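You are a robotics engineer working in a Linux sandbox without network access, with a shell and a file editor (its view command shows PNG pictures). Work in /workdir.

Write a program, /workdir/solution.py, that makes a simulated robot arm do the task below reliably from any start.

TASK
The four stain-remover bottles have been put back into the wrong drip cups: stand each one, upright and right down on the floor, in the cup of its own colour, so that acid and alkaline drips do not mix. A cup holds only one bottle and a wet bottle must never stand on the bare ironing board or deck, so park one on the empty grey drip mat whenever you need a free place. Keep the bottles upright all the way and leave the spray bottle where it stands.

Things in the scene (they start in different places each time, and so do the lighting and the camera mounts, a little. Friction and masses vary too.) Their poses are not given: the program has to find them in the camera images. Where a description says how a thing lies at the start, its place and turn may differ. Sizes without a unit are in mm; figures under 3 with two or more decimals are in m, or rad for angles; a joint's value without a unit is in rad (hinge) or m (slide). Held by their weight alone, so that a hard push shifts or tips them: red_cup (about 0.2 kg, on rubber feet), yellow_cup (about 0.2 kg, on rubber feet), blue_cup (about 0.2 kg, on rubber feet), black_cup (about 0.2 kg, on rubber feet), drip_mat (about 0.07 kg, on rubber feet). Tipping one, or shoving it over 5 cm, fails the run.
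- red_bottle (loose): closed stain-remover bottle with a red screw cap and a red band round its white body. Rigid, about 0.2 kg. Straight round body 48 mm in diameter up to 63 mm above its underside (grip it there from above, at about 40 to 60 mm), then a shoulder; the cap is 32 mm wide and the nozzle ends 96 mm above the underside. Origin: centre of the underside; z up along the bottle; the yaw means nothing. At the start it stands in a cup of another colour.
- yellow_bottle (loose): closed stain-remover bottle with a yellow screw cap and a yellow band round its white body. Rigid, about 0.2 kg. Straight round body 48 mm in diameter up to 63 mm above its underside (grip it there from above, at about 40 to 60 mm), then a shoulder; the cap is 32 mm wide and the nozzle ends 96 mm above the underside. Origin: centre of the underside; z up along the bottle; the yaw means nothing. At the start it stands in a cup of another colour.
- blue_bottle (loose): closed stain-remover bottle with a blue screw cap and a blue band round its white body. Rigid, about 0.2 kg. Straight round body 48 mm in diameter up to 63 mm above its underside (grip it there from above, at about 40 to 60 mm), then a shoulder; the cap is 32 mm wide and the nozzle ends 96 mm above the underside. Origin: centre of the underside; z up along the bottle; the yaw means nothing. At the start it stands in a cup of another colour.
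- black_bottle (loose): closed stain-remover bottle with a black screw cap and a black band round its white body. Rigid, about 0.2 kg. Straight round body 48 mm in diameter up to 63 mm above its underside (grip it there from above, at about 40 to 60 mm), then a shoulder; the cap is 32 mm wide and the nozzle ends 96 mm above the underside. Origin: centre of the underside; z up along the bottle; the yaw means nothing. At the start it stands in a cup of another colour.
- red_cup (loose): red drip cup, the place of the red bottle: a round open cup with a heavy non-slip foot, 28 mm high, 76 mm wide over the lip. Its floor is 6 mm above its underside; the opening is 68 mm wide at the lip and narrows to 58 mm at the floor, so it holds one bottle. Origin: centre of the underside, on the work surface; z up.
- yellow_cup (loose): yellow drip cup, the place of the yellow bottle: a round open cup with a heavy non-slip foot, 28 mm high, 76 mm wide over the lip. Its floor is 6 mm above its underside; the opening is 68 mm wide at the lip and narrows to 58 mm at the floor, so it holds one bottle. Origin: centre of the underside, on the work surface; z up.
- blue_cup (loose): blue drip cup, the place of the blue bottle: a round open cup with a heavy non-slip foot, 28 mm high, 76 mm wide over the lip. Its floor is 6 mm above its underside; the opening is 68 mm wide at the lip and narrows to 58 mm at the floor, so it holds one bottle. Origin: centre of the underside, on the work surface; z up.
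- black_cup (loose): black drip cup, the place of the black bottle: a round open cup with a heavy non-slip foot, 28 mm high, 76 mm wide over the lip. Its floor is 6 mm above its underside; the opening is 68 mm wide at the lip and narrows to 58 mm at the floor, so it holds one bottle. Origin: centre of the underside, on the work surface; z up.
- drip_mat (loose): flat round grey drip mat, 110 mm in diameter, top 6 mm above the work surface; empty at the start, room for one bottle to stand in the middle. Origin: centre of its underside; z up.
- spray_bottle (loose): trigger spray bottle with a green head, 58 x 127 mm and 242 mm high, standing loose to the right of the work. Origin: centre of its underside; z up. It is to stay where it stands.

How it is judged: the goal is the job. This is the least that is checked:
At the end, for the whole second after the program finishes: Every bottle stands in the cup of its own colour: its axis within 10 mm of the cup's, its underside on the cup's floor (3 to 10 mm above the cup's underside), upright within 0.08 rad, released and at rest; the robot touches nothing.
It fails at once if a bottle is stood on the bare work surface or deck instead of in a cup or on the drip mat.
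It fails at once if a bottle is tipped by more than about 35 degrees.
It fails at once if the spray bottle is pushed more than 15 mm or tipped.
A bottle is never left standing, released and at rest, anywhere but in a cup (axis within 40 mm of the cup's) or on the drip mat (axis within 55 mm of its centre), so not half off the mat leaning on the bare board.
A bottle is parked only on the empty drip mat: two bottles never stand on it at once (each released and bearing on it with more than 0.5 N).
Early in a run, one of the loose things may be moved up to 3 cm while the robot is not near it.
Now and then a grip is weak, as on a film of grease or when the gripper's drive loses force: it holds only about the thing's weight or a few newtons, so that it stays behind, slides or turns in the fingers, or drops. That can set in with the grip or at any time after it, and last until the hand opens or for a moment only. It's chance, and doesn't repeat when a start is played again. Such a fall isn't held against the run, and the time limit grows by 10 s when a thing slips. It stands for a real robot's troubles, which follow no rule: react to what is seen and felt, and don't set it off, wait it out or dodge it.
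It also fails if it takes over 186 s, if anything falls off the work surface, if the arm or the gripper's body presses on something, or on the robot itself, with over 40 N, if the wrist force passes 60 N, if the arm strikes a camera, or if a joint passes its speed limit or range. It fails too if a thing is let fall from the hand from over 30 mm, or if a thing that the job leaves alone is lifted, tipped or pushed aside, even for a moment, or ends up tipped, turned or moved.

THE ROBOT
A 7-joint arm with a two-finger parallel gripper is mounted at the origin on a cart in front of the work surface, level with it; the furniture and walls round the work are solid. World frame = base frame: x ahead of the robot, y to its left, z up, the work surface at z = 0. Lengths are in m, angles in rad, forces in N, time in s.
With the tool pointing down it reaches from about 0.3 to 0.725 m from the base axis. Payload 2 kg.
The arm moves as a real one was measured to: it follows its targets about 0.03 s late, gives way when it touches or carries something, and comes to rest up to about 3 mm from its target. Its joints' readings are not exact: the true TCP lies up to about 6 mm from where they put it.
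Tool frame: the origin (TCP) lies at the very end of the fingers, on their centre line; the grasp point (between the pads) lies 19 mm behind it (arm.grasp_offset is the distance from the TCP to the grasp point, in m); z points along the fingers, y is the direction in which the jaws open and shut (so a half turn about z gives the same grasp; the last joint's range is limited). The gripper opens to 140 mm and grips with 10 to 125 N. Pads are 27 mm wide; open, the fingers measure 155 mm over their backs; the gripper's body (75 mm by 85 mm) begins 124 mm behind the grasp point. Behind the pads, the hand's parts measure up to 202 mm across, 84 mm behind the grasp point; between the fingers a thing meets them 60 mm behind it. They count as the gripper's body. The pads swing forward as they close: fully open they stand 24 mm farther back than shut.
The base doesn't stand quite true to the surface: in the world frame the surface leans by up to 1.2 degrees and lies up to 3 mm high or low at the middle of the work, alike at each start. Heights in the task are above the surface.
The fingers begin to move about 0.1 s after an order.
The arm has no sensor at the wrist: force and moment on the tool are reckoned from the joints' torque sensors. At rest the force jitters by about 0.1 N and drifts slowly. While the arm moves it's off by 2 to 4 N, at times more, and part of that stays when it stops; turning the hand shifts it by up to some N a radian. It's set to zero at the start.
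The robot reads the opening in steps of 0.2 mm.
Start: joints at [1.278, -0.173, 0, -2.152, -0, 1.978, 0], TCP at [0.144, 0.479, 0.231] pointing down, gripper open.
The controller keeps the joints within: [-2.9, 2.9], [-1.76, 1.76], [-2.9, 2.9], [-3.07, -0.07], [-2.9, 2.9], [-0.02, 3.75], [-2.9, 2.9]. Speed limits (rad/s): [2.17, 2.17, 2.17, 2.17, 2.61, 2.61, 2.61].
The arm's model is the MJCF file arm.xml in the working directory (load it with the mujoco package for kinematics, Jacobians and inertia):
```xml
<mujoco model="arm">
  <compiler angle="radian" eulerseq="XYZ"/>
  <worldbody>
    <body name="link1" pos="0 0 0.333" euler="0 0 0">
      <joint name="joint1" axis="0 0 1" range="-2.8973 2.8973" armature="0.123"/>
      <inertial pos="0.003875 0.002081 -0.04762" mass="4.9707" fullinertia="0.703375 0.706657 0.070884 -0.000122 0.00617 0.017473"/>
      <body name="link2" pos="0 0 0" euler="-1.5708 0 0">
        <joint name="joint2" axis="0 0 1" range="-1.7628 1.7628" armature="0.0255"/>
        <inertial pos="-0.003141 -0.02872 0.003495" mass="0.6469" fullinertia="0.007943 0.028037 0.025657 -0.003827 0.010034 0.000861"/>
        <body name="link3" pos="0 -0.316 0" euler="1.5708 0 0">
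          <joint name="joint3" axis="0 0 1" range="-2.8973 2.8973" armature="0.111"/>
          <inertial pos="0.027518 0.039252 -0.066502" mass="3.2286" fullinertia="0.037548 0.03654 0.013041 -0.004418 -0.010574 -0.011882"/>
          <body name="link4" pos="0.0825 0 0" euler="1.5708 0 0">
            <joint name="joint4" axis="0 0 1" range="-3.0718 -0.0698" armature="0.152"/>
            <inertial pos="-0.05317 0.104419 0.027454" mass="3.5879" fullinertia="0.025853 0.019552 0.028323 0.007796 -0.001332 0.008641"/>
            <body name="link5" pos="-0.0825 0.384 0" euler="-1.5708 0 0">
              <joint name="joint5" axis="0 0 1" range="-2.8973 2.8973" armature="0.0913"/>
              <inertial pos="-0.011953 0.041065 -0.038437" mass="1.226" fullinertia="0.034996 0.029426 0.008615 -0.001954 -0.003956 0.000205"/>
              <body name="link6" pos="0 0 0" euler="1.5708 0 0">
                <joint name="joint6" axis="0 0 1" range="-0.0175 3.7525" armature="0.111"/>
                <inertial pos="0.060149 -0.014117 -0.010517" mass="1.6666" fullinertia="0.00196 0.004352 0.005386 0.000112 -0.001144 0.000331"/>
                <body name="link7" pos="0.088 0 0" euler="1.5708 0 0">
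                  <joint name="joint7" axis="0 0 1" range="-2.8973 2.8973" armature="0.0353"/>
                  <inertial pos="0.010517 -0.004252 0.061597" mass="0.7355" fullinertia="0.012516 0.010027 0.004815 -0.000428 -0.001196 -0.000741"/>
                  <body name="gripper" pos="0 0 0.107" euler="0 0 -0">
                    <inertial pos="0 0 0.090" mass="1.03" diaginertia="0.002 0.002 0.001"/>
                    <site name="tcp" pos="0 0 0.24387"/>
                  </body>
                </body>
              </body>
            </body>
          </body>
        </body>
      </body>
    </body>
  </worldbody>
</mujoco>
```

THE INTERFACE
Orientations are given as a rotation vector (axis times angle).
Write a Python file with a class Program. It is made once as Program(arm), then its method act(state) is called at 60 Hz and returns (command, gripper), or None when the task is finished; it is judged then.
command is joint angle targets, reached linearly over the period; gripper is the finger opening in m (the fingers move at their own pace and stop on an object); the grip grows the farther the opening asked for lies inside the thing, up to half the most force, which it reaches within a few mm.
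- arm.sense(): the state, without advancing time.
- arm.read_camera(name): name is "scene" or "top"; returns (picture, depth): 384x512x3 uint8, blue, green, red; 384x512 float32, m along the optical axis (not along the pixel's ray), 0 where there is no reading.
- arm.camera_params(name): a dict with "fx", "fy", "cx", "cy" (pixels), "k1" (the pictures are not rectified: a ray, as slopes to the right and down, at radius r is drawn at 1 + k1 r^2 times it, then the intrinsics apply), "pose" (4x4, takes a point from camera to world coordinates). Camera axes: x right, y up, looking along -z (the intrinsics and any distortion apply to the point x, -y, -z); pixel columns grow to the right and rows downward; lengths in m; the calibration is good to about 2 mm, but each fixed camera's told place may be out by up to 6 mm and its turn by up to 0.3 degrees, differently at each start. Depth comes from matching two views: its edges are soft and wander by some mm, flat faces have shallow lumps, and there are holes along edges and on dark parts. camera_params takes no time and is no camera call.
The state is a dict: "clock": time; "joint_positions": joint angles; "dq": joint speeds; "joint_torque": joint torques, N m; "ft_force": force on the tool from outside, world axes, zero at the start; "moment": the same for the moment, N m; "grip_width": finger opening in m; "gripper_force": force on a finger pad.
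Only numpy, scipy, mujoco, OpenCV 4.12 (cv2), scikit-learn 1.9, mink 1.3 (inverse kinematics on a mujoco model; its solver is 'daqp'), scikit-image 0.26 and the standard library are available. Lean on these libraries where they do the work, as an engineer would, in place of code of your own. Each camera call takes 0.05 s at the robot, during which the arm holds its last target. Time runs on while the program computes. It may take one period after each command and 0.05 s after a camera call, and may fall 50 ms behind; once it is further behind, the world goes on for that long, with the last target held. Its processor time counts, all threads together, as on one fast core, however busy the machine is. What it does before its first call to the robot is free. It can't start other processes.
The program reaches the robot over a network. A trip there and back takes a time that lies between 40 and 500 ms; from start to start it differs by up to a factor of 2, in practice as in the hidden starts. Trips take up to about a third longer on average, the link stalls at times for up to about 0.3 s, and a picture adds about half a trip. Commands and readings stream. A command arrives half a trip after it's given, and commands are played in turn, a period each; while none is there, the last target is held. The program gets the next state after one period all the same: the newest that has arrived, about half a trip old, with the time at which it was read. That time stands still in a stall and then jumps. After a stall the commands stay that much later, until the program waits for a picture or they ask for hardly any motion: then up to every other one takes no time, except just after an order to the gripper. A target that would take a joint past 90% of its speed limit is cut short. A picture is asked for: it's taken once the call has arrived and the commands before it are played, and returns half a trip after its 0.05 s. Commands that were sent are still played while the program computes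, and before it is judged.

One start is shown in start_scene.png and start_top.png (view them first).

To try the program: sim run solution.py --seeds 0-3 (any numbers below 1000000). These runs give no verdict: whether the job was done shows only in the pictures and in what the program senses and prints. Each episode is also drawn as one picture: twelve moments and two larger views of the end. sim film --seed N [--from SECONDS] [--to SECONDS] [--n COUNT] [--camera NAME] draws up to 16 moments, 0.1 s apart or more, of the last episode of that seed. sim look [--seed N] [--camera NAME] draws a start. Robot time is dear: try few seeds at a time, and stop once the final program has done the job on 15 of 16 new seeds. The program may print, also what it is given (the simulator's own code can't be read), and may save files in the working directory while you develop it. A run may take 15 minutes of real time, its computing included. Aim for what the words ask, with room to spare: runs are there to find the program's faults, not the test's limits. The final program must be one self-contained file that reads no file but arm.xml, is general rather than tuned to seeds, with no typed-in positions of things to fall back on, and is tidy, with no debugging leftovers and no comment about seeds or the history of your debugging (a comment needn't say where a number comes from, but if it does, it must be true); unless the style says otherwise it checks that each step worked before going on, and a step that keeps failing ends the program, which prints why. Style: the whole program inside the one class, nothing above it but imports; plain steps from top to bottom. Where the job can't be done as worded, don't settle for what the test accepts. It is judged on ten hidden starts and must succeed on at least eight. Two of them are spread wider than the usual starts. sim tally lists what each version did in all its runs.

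View /workdir/start_scene.png

View /workdir/start_top.png

```bash
cd /workdir; ls -la; sim --help; sim run --help; sim look --help; sim film --help; nproc
```

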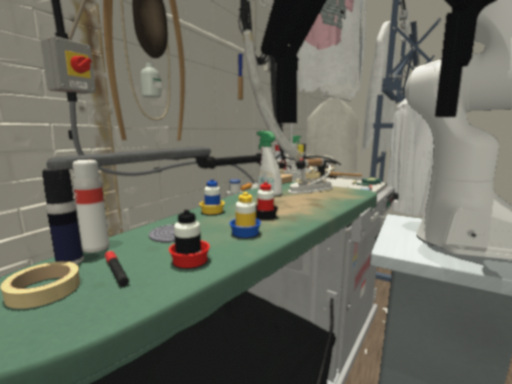

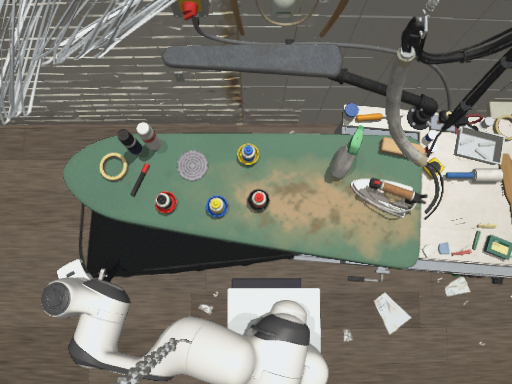

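```text
total 508
drwxr-xr-x  3 agent agent   4096 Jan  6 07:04 .
drwxr-xr-x 23 root  root    4096 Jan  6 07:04 ..
-rw-r--r--  1 agent agent   2535 Jan  1  1970 arm.xml
drwxr-xr-x  2 agent agent   4096 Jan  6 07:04 pics
-rw-r--r--  1 agent agent 215890 Jan  1  1970 start_scene.png
-rw-r--r--  1 agent agent 284712 Jan  1  1970 start_top.png
usage: sim [-h] {run,look,film,tally} ...

positional arguments:
  {run,look,film,tally}

options:
  -h, --help            show this help message and exit
usage: sim run [-h] [--seeds SEEDS] [--film] program

positional arguments:
  program

options:
  -h, --help     show this help message and exit
  --seeds SEEDS
  --film
usage: sim look [-h] [--seed SEED] [--camera CAMERA]

options:
  -h, --help       show this help message and exit
  --seed SEED
  --camera CAMERA
usage: sim film [-h] [--seed SEED] [--from START] [--to STOP] [--n N]
                [--camera CAMERA]

options:
  -h, --help       show this help message and exit
  --seed SEED
  --from START
  --to STOP
  --n N
  --camera CAMERA
4
```

```bash
cd /workdir; mkdir -p data; cat > cap.py <<'E'
import numpy as np, pickle, time, os
class Program:
    def __init__(s, arm):
        s.arm=arm; s.n=0
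    def act(s, st):
        s.n+=1
        if s.n<3: return st['joint_positions'],0.14
        d={'st':st}
        for c in ['top','scene']:
            d[c]=[]
            for i in range(3):
                d[c].append(s.arm.read_camera(c)); print(s.arm.sense()['clock'])
            d[c+'_p']=s.arm.camera_params(c)
        print(st, d['top_p'], d['scene_p'], s.arm.grasp_offset, dir(s.arm))
        k=len(os.listdir('/workdir/data'))
        pickle.dump(d,open('/workdir/data/%d_%d.pkl'%(k,int(abs(d['top_p']['pose'][0,3])*1e6)),'wb'))
        return None
E
time sim run cap.py --seeds 0-7 | cut -c1-600 | head -120; ls data pics
```

```text
seed 0: ran (2.57 s)
  peaks (forces smoothed over 0.04 s; joint_speed as a share of its limit): {'wrist_N': 0.16, 'joint_speed': 0.0}
  printed:
    0.1917
    0.4
    0.6083
    0.8083
    1.0167
    1.2167
    {'clock': 0.0, 'joint_positions': array([ 1.27799648e+00, -1.74406987e-01,  7.08550885e-06, -2.15416320e+00,
           -4.92402020e-05,  1.97770396e+00,  6.83716640e-06]), 'dq': array([-1.37728605e-03, -3.81549323e-04, -1.11298233e-03,  1.94032504e-05,
            6.64127005e-04,  2.17838662e-03,  1.50775058e-04]), 'joint_torque': array([ -0.23299416, -25.80205125,  -0.4301139 ,  24.82409568,
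             0.63999922,   2.91507736,  -0.06666463]), 'ft_force': array([0., 0., 0.]), 'moment': array([-0.00282651, -0.00182829, -0.00425151]), 'gripper_force': 0.0, 'grip_width': 0.13991900000000002} {'fx': 461.7058870513035, 'fy': 461.7058870513035, 'cx': 252.94700505244154, 'cy': 190.96331207861576, 'k1': -0.08038509603669321, 'pose': array([[ 2.61434449e-03,  9.86738771e-01, -1.62295297e-01,
             2.54094651e-01],
           [-9.99996246e-01,  2.71289822e-03,  3.85637659e-04,
             7.54336762e-02],
           [ 8.20814252e-04,  1.62293680e-01,  9.86742159e-01,
             1.60756710e+00],
           [ 0.00000000e+00,  0.00000000e+00,  0.00000000e+00,
             1.00000000e+00]])} {'fx': 283.6588322561496, 'fy': 283.6588322561496, 'cx': 251.93157234877663, 'cy': 193.93507282127268, 'k1': -0.005582260850148976, 'pose': array([[-0.88549704,  0.10583268, -0.45243168,  0.10067614],
           [-0.46431477, -0.2382518 ,  0.85302279,  0.75876172],
           [-0.01751497,  0.96541987,  0.26011094,  0.25225174],
           [ 0.        ,  0.        ,  0.        ,  1.        ]])} 0.0188 ['IKError', '__class__', '__delattr__', '__dict__', '__dir__', '__doc__', '__eq__', '__format__', '__ge__', '__getattribute__', '__getstate__', '__gt__', '__hash__', '__init__', '__init_subclass__', '__le__', '__lt__', '__module__', '__ne__', '__new__', '__reduce__', '__reduce_ex__', '__repr__', '__setattr__', '__sizeof__', '__str__', '__subclasshook__', '__weakref__', 'camera_params', 'grasp_offset', 'read_camera', 'sense']
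seed 1: ran (2.54 s)
  peaks (forces smoothed over 0.04 s; joint_speed as a share of its limit): {'wrist_N': 0.17, 'joint_speed': 0.0}
  printed:
    0.1833
    0.3917
    0.5917
    0.7917
    0.9917
    1.1917
    {'clock': 0.0, 'joint_positions': array([ 1.27800091e+00, -1.74402920e-01,  8.96785274e-07, -2.15416762e+00,
           -4.79866151e-05,  1.97771570e+00, -1.93421024e-06]), 'dq': array([-0.00118051,  0.00011819,  0.00145431,  0.00118351,  0.00083304,
            0.00115698,  0.00053629]), 'joint_torque': array([ -0.23188483, -25.79379675,  -0.42614566,  24.83392175,
             0.64735223,   2.91824767,  -0.06679388]), 'ft_force': array([0., 0., 0.]), 'moment': array([ 0.00419544, -0.00959896,  0.00283995]), 'gripper_force': 0.0, 'grip_width': 0.13991900000000002} {'fx': 461.7058870513035, 'fy': 461.7058870513035, 'cx': 252.94700505244154, 'cy': 190.96331207861576, 'k1': -0.08038509603669321, 'pose': array([[-1.90930214e-02,  9.89655796e-01, -1.42186015e-01,
             2.53831672e-01],
           [-9.99817200e-01, -1.87550579e-02,  3.71681753e-03,
             6.47482639e-02],
           [ 1.01166307e-03,  1.42230988e-01,  9.89832977e-01,
             1.60307314e+00],
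           [ 0.00000000e+00,  0.00000000e+00,  0.00000000e+00,
             1.00000000e+00]])} {'fx': 283.6588322561496, 'fy': 283.6588322561496, 'cx': 251.93157234877663, 'cy': 193.93507282127268, 'k1': -0.005582260850148976, 'pose': array([[-0.86532589,  0.13745121, -0.48199406,  0.11687003],
           [-0.50120435, -0.23288045,  0.8334032 ,  0.77714355],
           [ 0.00230528,  0.96274288,  0.27040863,  0.25480076],
           [ 0.        ,  0.        ,  0.        ,  1.        ]])} 0.0188 ['IKError', '__class__', '__delattr__', '__dict__', '__dir__', '__doc__', '__eq__', '__format__', '__ge__', '__getattribute__', '__getstate__', '__gt__', '__hash__', '__init__', '__init_subclass__', '__le__', '__lt__', '__module__', '__ne__', '__new__', '__reduce__', '__reduce_ex__', '__repr__', '__setattr__', '__sizeof__', '__str__', '__subclasshook__', '__weakref__', 'camera_params', 'grasp_offset', 'read_camera', 'sense']
seed 2: ran (3.02 s)
  peaks (forces smoothed over 0.04 s; joint_speed as a share of its limit): {'wrist_N': 0.16, 'joint_speed': 0.0}
  printed:
    0.2417
    0.5167
    0.8
    1.0833
    1.3583
    1.6417
    {'clock': 0.0, 'joint_positions': array([ 1.27800689e+00, -1.74402768e-01,  3.75091434e-06, -2.15416361e+00,
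           -5.28146924e-05,  1.97771926e+00,  1.02323051e-06]), 'dq': array([ 0.00080717,  0.00065507,  0.00080786, -0.0009616 ,  0.00066693,
            0.00047038,  0.00012034]), 'joint_torque': array([ -0.23314308, -25.80137345,  -0.43848267,  24.82400565,
             0.64226063,   2.91563758,  -0.07559319]), 'ft_force': array([0., 0., 0.]), 'moment': array([ 0.00105661,  0.00551238, -0.00300225]), 'gripper_force': 0.0, 'grip_width': 0.13991900000000002} {'fx': 461.7058870513035, 'fy': 461.7058870513035, 'cx': 252.94700505244154, 'cy': 190.96331207861576, 'k1': -0.08038509603669321, 'pose': array([[-0.02913814,  0.98683494, -0.15908415,  0.24035624],
           [-0.99953945, -0.03011547, -0.00373566,  0.05719031],
           [-0.00847738,  0.15890204,  0.98725796,  1.63205221],
           [ 0.        ,  0.        ,  0.        ,  1.        ]])} {'fx': 283.6588322561496, 'fy': 283.6588322561496, 'cx': 251.93157234877663, 'cy': 193.93507282127268, 'k1': -0.005582260850148976, 'pose': array([[-0.87266563,  0.14273998, -0.46699036,  0.09608641],
           [-0.48822004, -0.23585957,  0.84024488,  0.75845181],
           [ 0.00979239,  0.96124688,  0.27551506,  0.26088397],
           [ 0.        ,  0.        ,  0.        ,  1.        ]])} 0.0188 ['IKError', '__class__', '__delattr__', '__dict__', '__dir__', '__doc__', '__eq__', '__format__', '__ge__', '__getattribute__', '__getstate__', '__gt__', '__hash__', '__init__', '__init_subclass__', '__le__', '__lt__', '__module__', '__ne__', '__new__', '__reduce__', '__reduce_ex__', '__repr__', '__setattr__', '__sizeof__', '__str__', '__subclasshook__', '__weakref__', 'camera_params', 'grasp_offset', 'read_camera', 'sense']
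seed 3: ran (2.98 s)
  peaks (forces smoothed over 0.04 s; joint_speed as a share of its limit): {'wrist_N': 0.15, 'joint_speed': 0.0}
  printed:
    0.2417
    0.5167
    0.7833
    1.0667
    1.325
    1.6
    {'clock': 0.0, 'joint_positions': array([ 1.27800258e+00, -1.74403567e-01, -6.81402916e-07, -2.15416412e+00,
           -4.20139836e-05,  1.97771336e+00,  2.42255377e-06]), 'dq': array([ 1.04770231e-04,  9.20650867e-04, -2.64106942e-04, -6.48297875e-04,
            1.49944561e-05, -6.83184071e-04, -5.51452095e-05]), 'joint_torque': array([ -0.2247626 , -25.79784849,  -0.43417309,  24.8164672 ,
             0.64204603,   2.9204287 ,  -0.06507112]), 'ft_force': array([0., 0., 0.]), 'moment': array([-0.00279224, -0.00388172, -0.00593583]), 'gripper_force': 0.0, 'grip_width': 0.13991900000000002} {'fx': 461.7058870513035, 'fy': 461.7058870513035, 'cx': 252.94700505244154, 'cy': 190.96331207861576, 'k1': -0.08038509603669321, 'pose': array([[-0.01239543,  0.98891149, -0.14798788,  0.25556157],
           [-0.99991232, -0.01294838, -0.00277364,  0.05677013],
           [-0.00465909,  0.14794052,  0.98898529,  1.62683562],
           [ 0.        ,  0.        ,  0.        ,  1.        ]])} {'fx': 283.6588322561496, 'fy': 283.6588322561496, 'cx': 251.93157234877663, 'cy': 193.93507282127268, 'k1': -0.005582260850148976, 'pose': array([[-0.86792178,  0.15444838, -0.47207784,  0.10567633],
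           [-0.49585915, -0.21411267,  0.84159341,  0.77012306],
           [ 0.0289049 ,  0.96452136,  0.26241769,  0.26507785],
           [ 0.        ,  0.        ,  0.        ,  1.        ]])} 0.0188 ['IKError', '__class__', '__delattr__', '__dict__', '__dir__', '__doc__', '__eq__', '__format__', '__ge__', '__getattribute__', '__getstate__', '__gt__', '__hash__', '__init__', '__init_subclass__', '__le__', '__lt__', '__module__', '__ne__', '__new__', '__reduce__', '__reduce_ex__', '__repr__', '__setattr__', '__sizeof__', '__str__', '__subclasshook__', '__weakref__', 'camera_params', 'grasp_offset', 'read_camera', 'sense']
seed 4: ran (3.18 s)
  peaks (forces smoothed over 0.04 s; joint_speed as a share of its limit): {'wrist_N': 0.17, 'joint_speed': 0.0}
  printed:
    0.275
    0.5833
    0.8833
    1.1917
    1.4917
    1.7833
    {'clock': 0.0, 'joint_positions': array([ 1.27800196e+00, -1.74402733e-01,  2.49779235e-06, -2.15416056e+00,
           -4.70609193e-05,  1.97771306e+00, -7.20743869e-06]), 'dq': array([-4.20715707e-04, -4.21810201e-04, -6.16321077e-04,  3.36760477e-04,
            5.31084262e-04, -1.33982646e-04, -5.86341373e-05]), 'joint_torque': array([ -0.23018081, -25.80805386,  -0.43718955,  24.82551943,
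             0.63829095,   2.92650447,  -0.07759284]), 'ft_force': array([0., 0., 0.]), 'moment': array([ 0.01102531, -0.00791884,  0.01183993]), 'gripper_force': 0.0, 'grip_width': 0.13991900000000002} {'fx': 461.7058870513035, 'fy': 461.7058870513035, 'cx': 252.94700505244154, 'cy': 190.96331207861576, 'k1': -0.08038509603669321, 'pose': array([[-3.25607139e-02,  9.86019803e-01, -1.63415875e-01,
             2.55991935e-01],
           [-9.99469107e-01, -3.19357507e-02,  6.45068941e-03,
             6.29589296e-02],
           [ 1.14169884e-03,  1.63539158e-01,  9.86536183e-01,
             1.59964981e+00],
           [ 0.00000000e+00,  0.00000000e+00,  0.00000000e+00,
             1.00000000e+00]])} {'fx': 283.6588322561496, 'fy': 283.6588322561496, 'cx': 251.93157234877663, 'cy': 193.93507282127268, 'k1': -0.005582260850148976, 'pose': array([[-0.8732013 ,  0.15252095, -0.46287887,  0.11226446],
           [-0.48713486, -0.24429833,  0.83846166,  0.78091949],
           [ 0.01480244,  0.95763025,  0.28761989,  0.27650112],
           [ 0.        ,  0.        ,  0.        ,  1.        ]])} 0.0188 ['IKError', '__class__', '__delattr__', '__dict__', '__dir__', '__doc__', '__eq__', '__format__', '__ge__', '__getattribute__', '__getstate__', '__gt__', '__hash__', '__init__', '__init_subclass__', '__le__', '__lt__', '__module__', '__ne__', '__new__', '__reduce__', '__reduce_ex__', '__repr__', '__setattr__', '__sizeof__', '__str__', '__subclasshook__', '__weakref__', 'camera_params', 'grasp_offset', 'read_camera', 'sense']
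seed 5: ran (3.03 s)
  peaks (forces smoothed over 0.04 s; joint_speed as a share of its limit): {'wrist_N': 0.16, 'joint_speed': 0.0}
  printed:
    0.2417
    0.5167
    0.8083
    1.1
    1.375
    1.6583
    {'clock': 0.0, 'joint_positions': array([ 1.27800292e+00, -1.74407439e-01,  1.34390256e-06, -2.15417088e+00,
           -4.62179135e-05,  1.97770748e+00, -8.55150962e-06]), 'dq': array([-6.91668748e-04, -1.01706211e-03,  4.10639294e-04, -1.57351301e-06,
            6.08130749e-04, -1.56158170e-03, -8.38812250e-04]), 'joint_torque': array([ -0.22673787, -25.81005874,  -0.42962417,  24.8126677 ,
             0.6368014 ,   2.91358759,  -0.06329609]), 'ft_force': array([0., 0., 0.]), 'moment': array([-0.00093177,  0.00249404,  0.00399798]), 'gripper_force': 0.0, 'grip_width': 0.13991900000000002} {'fx': 461.7058870513035, 'fy': 461.7058870513035, 'cx': 252.94700505244154, 'cy': 190.96331207861576, 'k1': -0.08038509603669321, 'pose': array([[-1.96578569e-02,  9.85551475e-01, -1.68231563e-01,
data:
0_253831.pkl
1_254094.pkl
2_240356.pkl
3_255561.pkl
4_255991.pkl
5_230674.pkl
6_238461.pkl
7_255122.pkl

pics:
film_8_0.png

real	1m0.298s
user	0m0.038s
sys	0m0.004s
```

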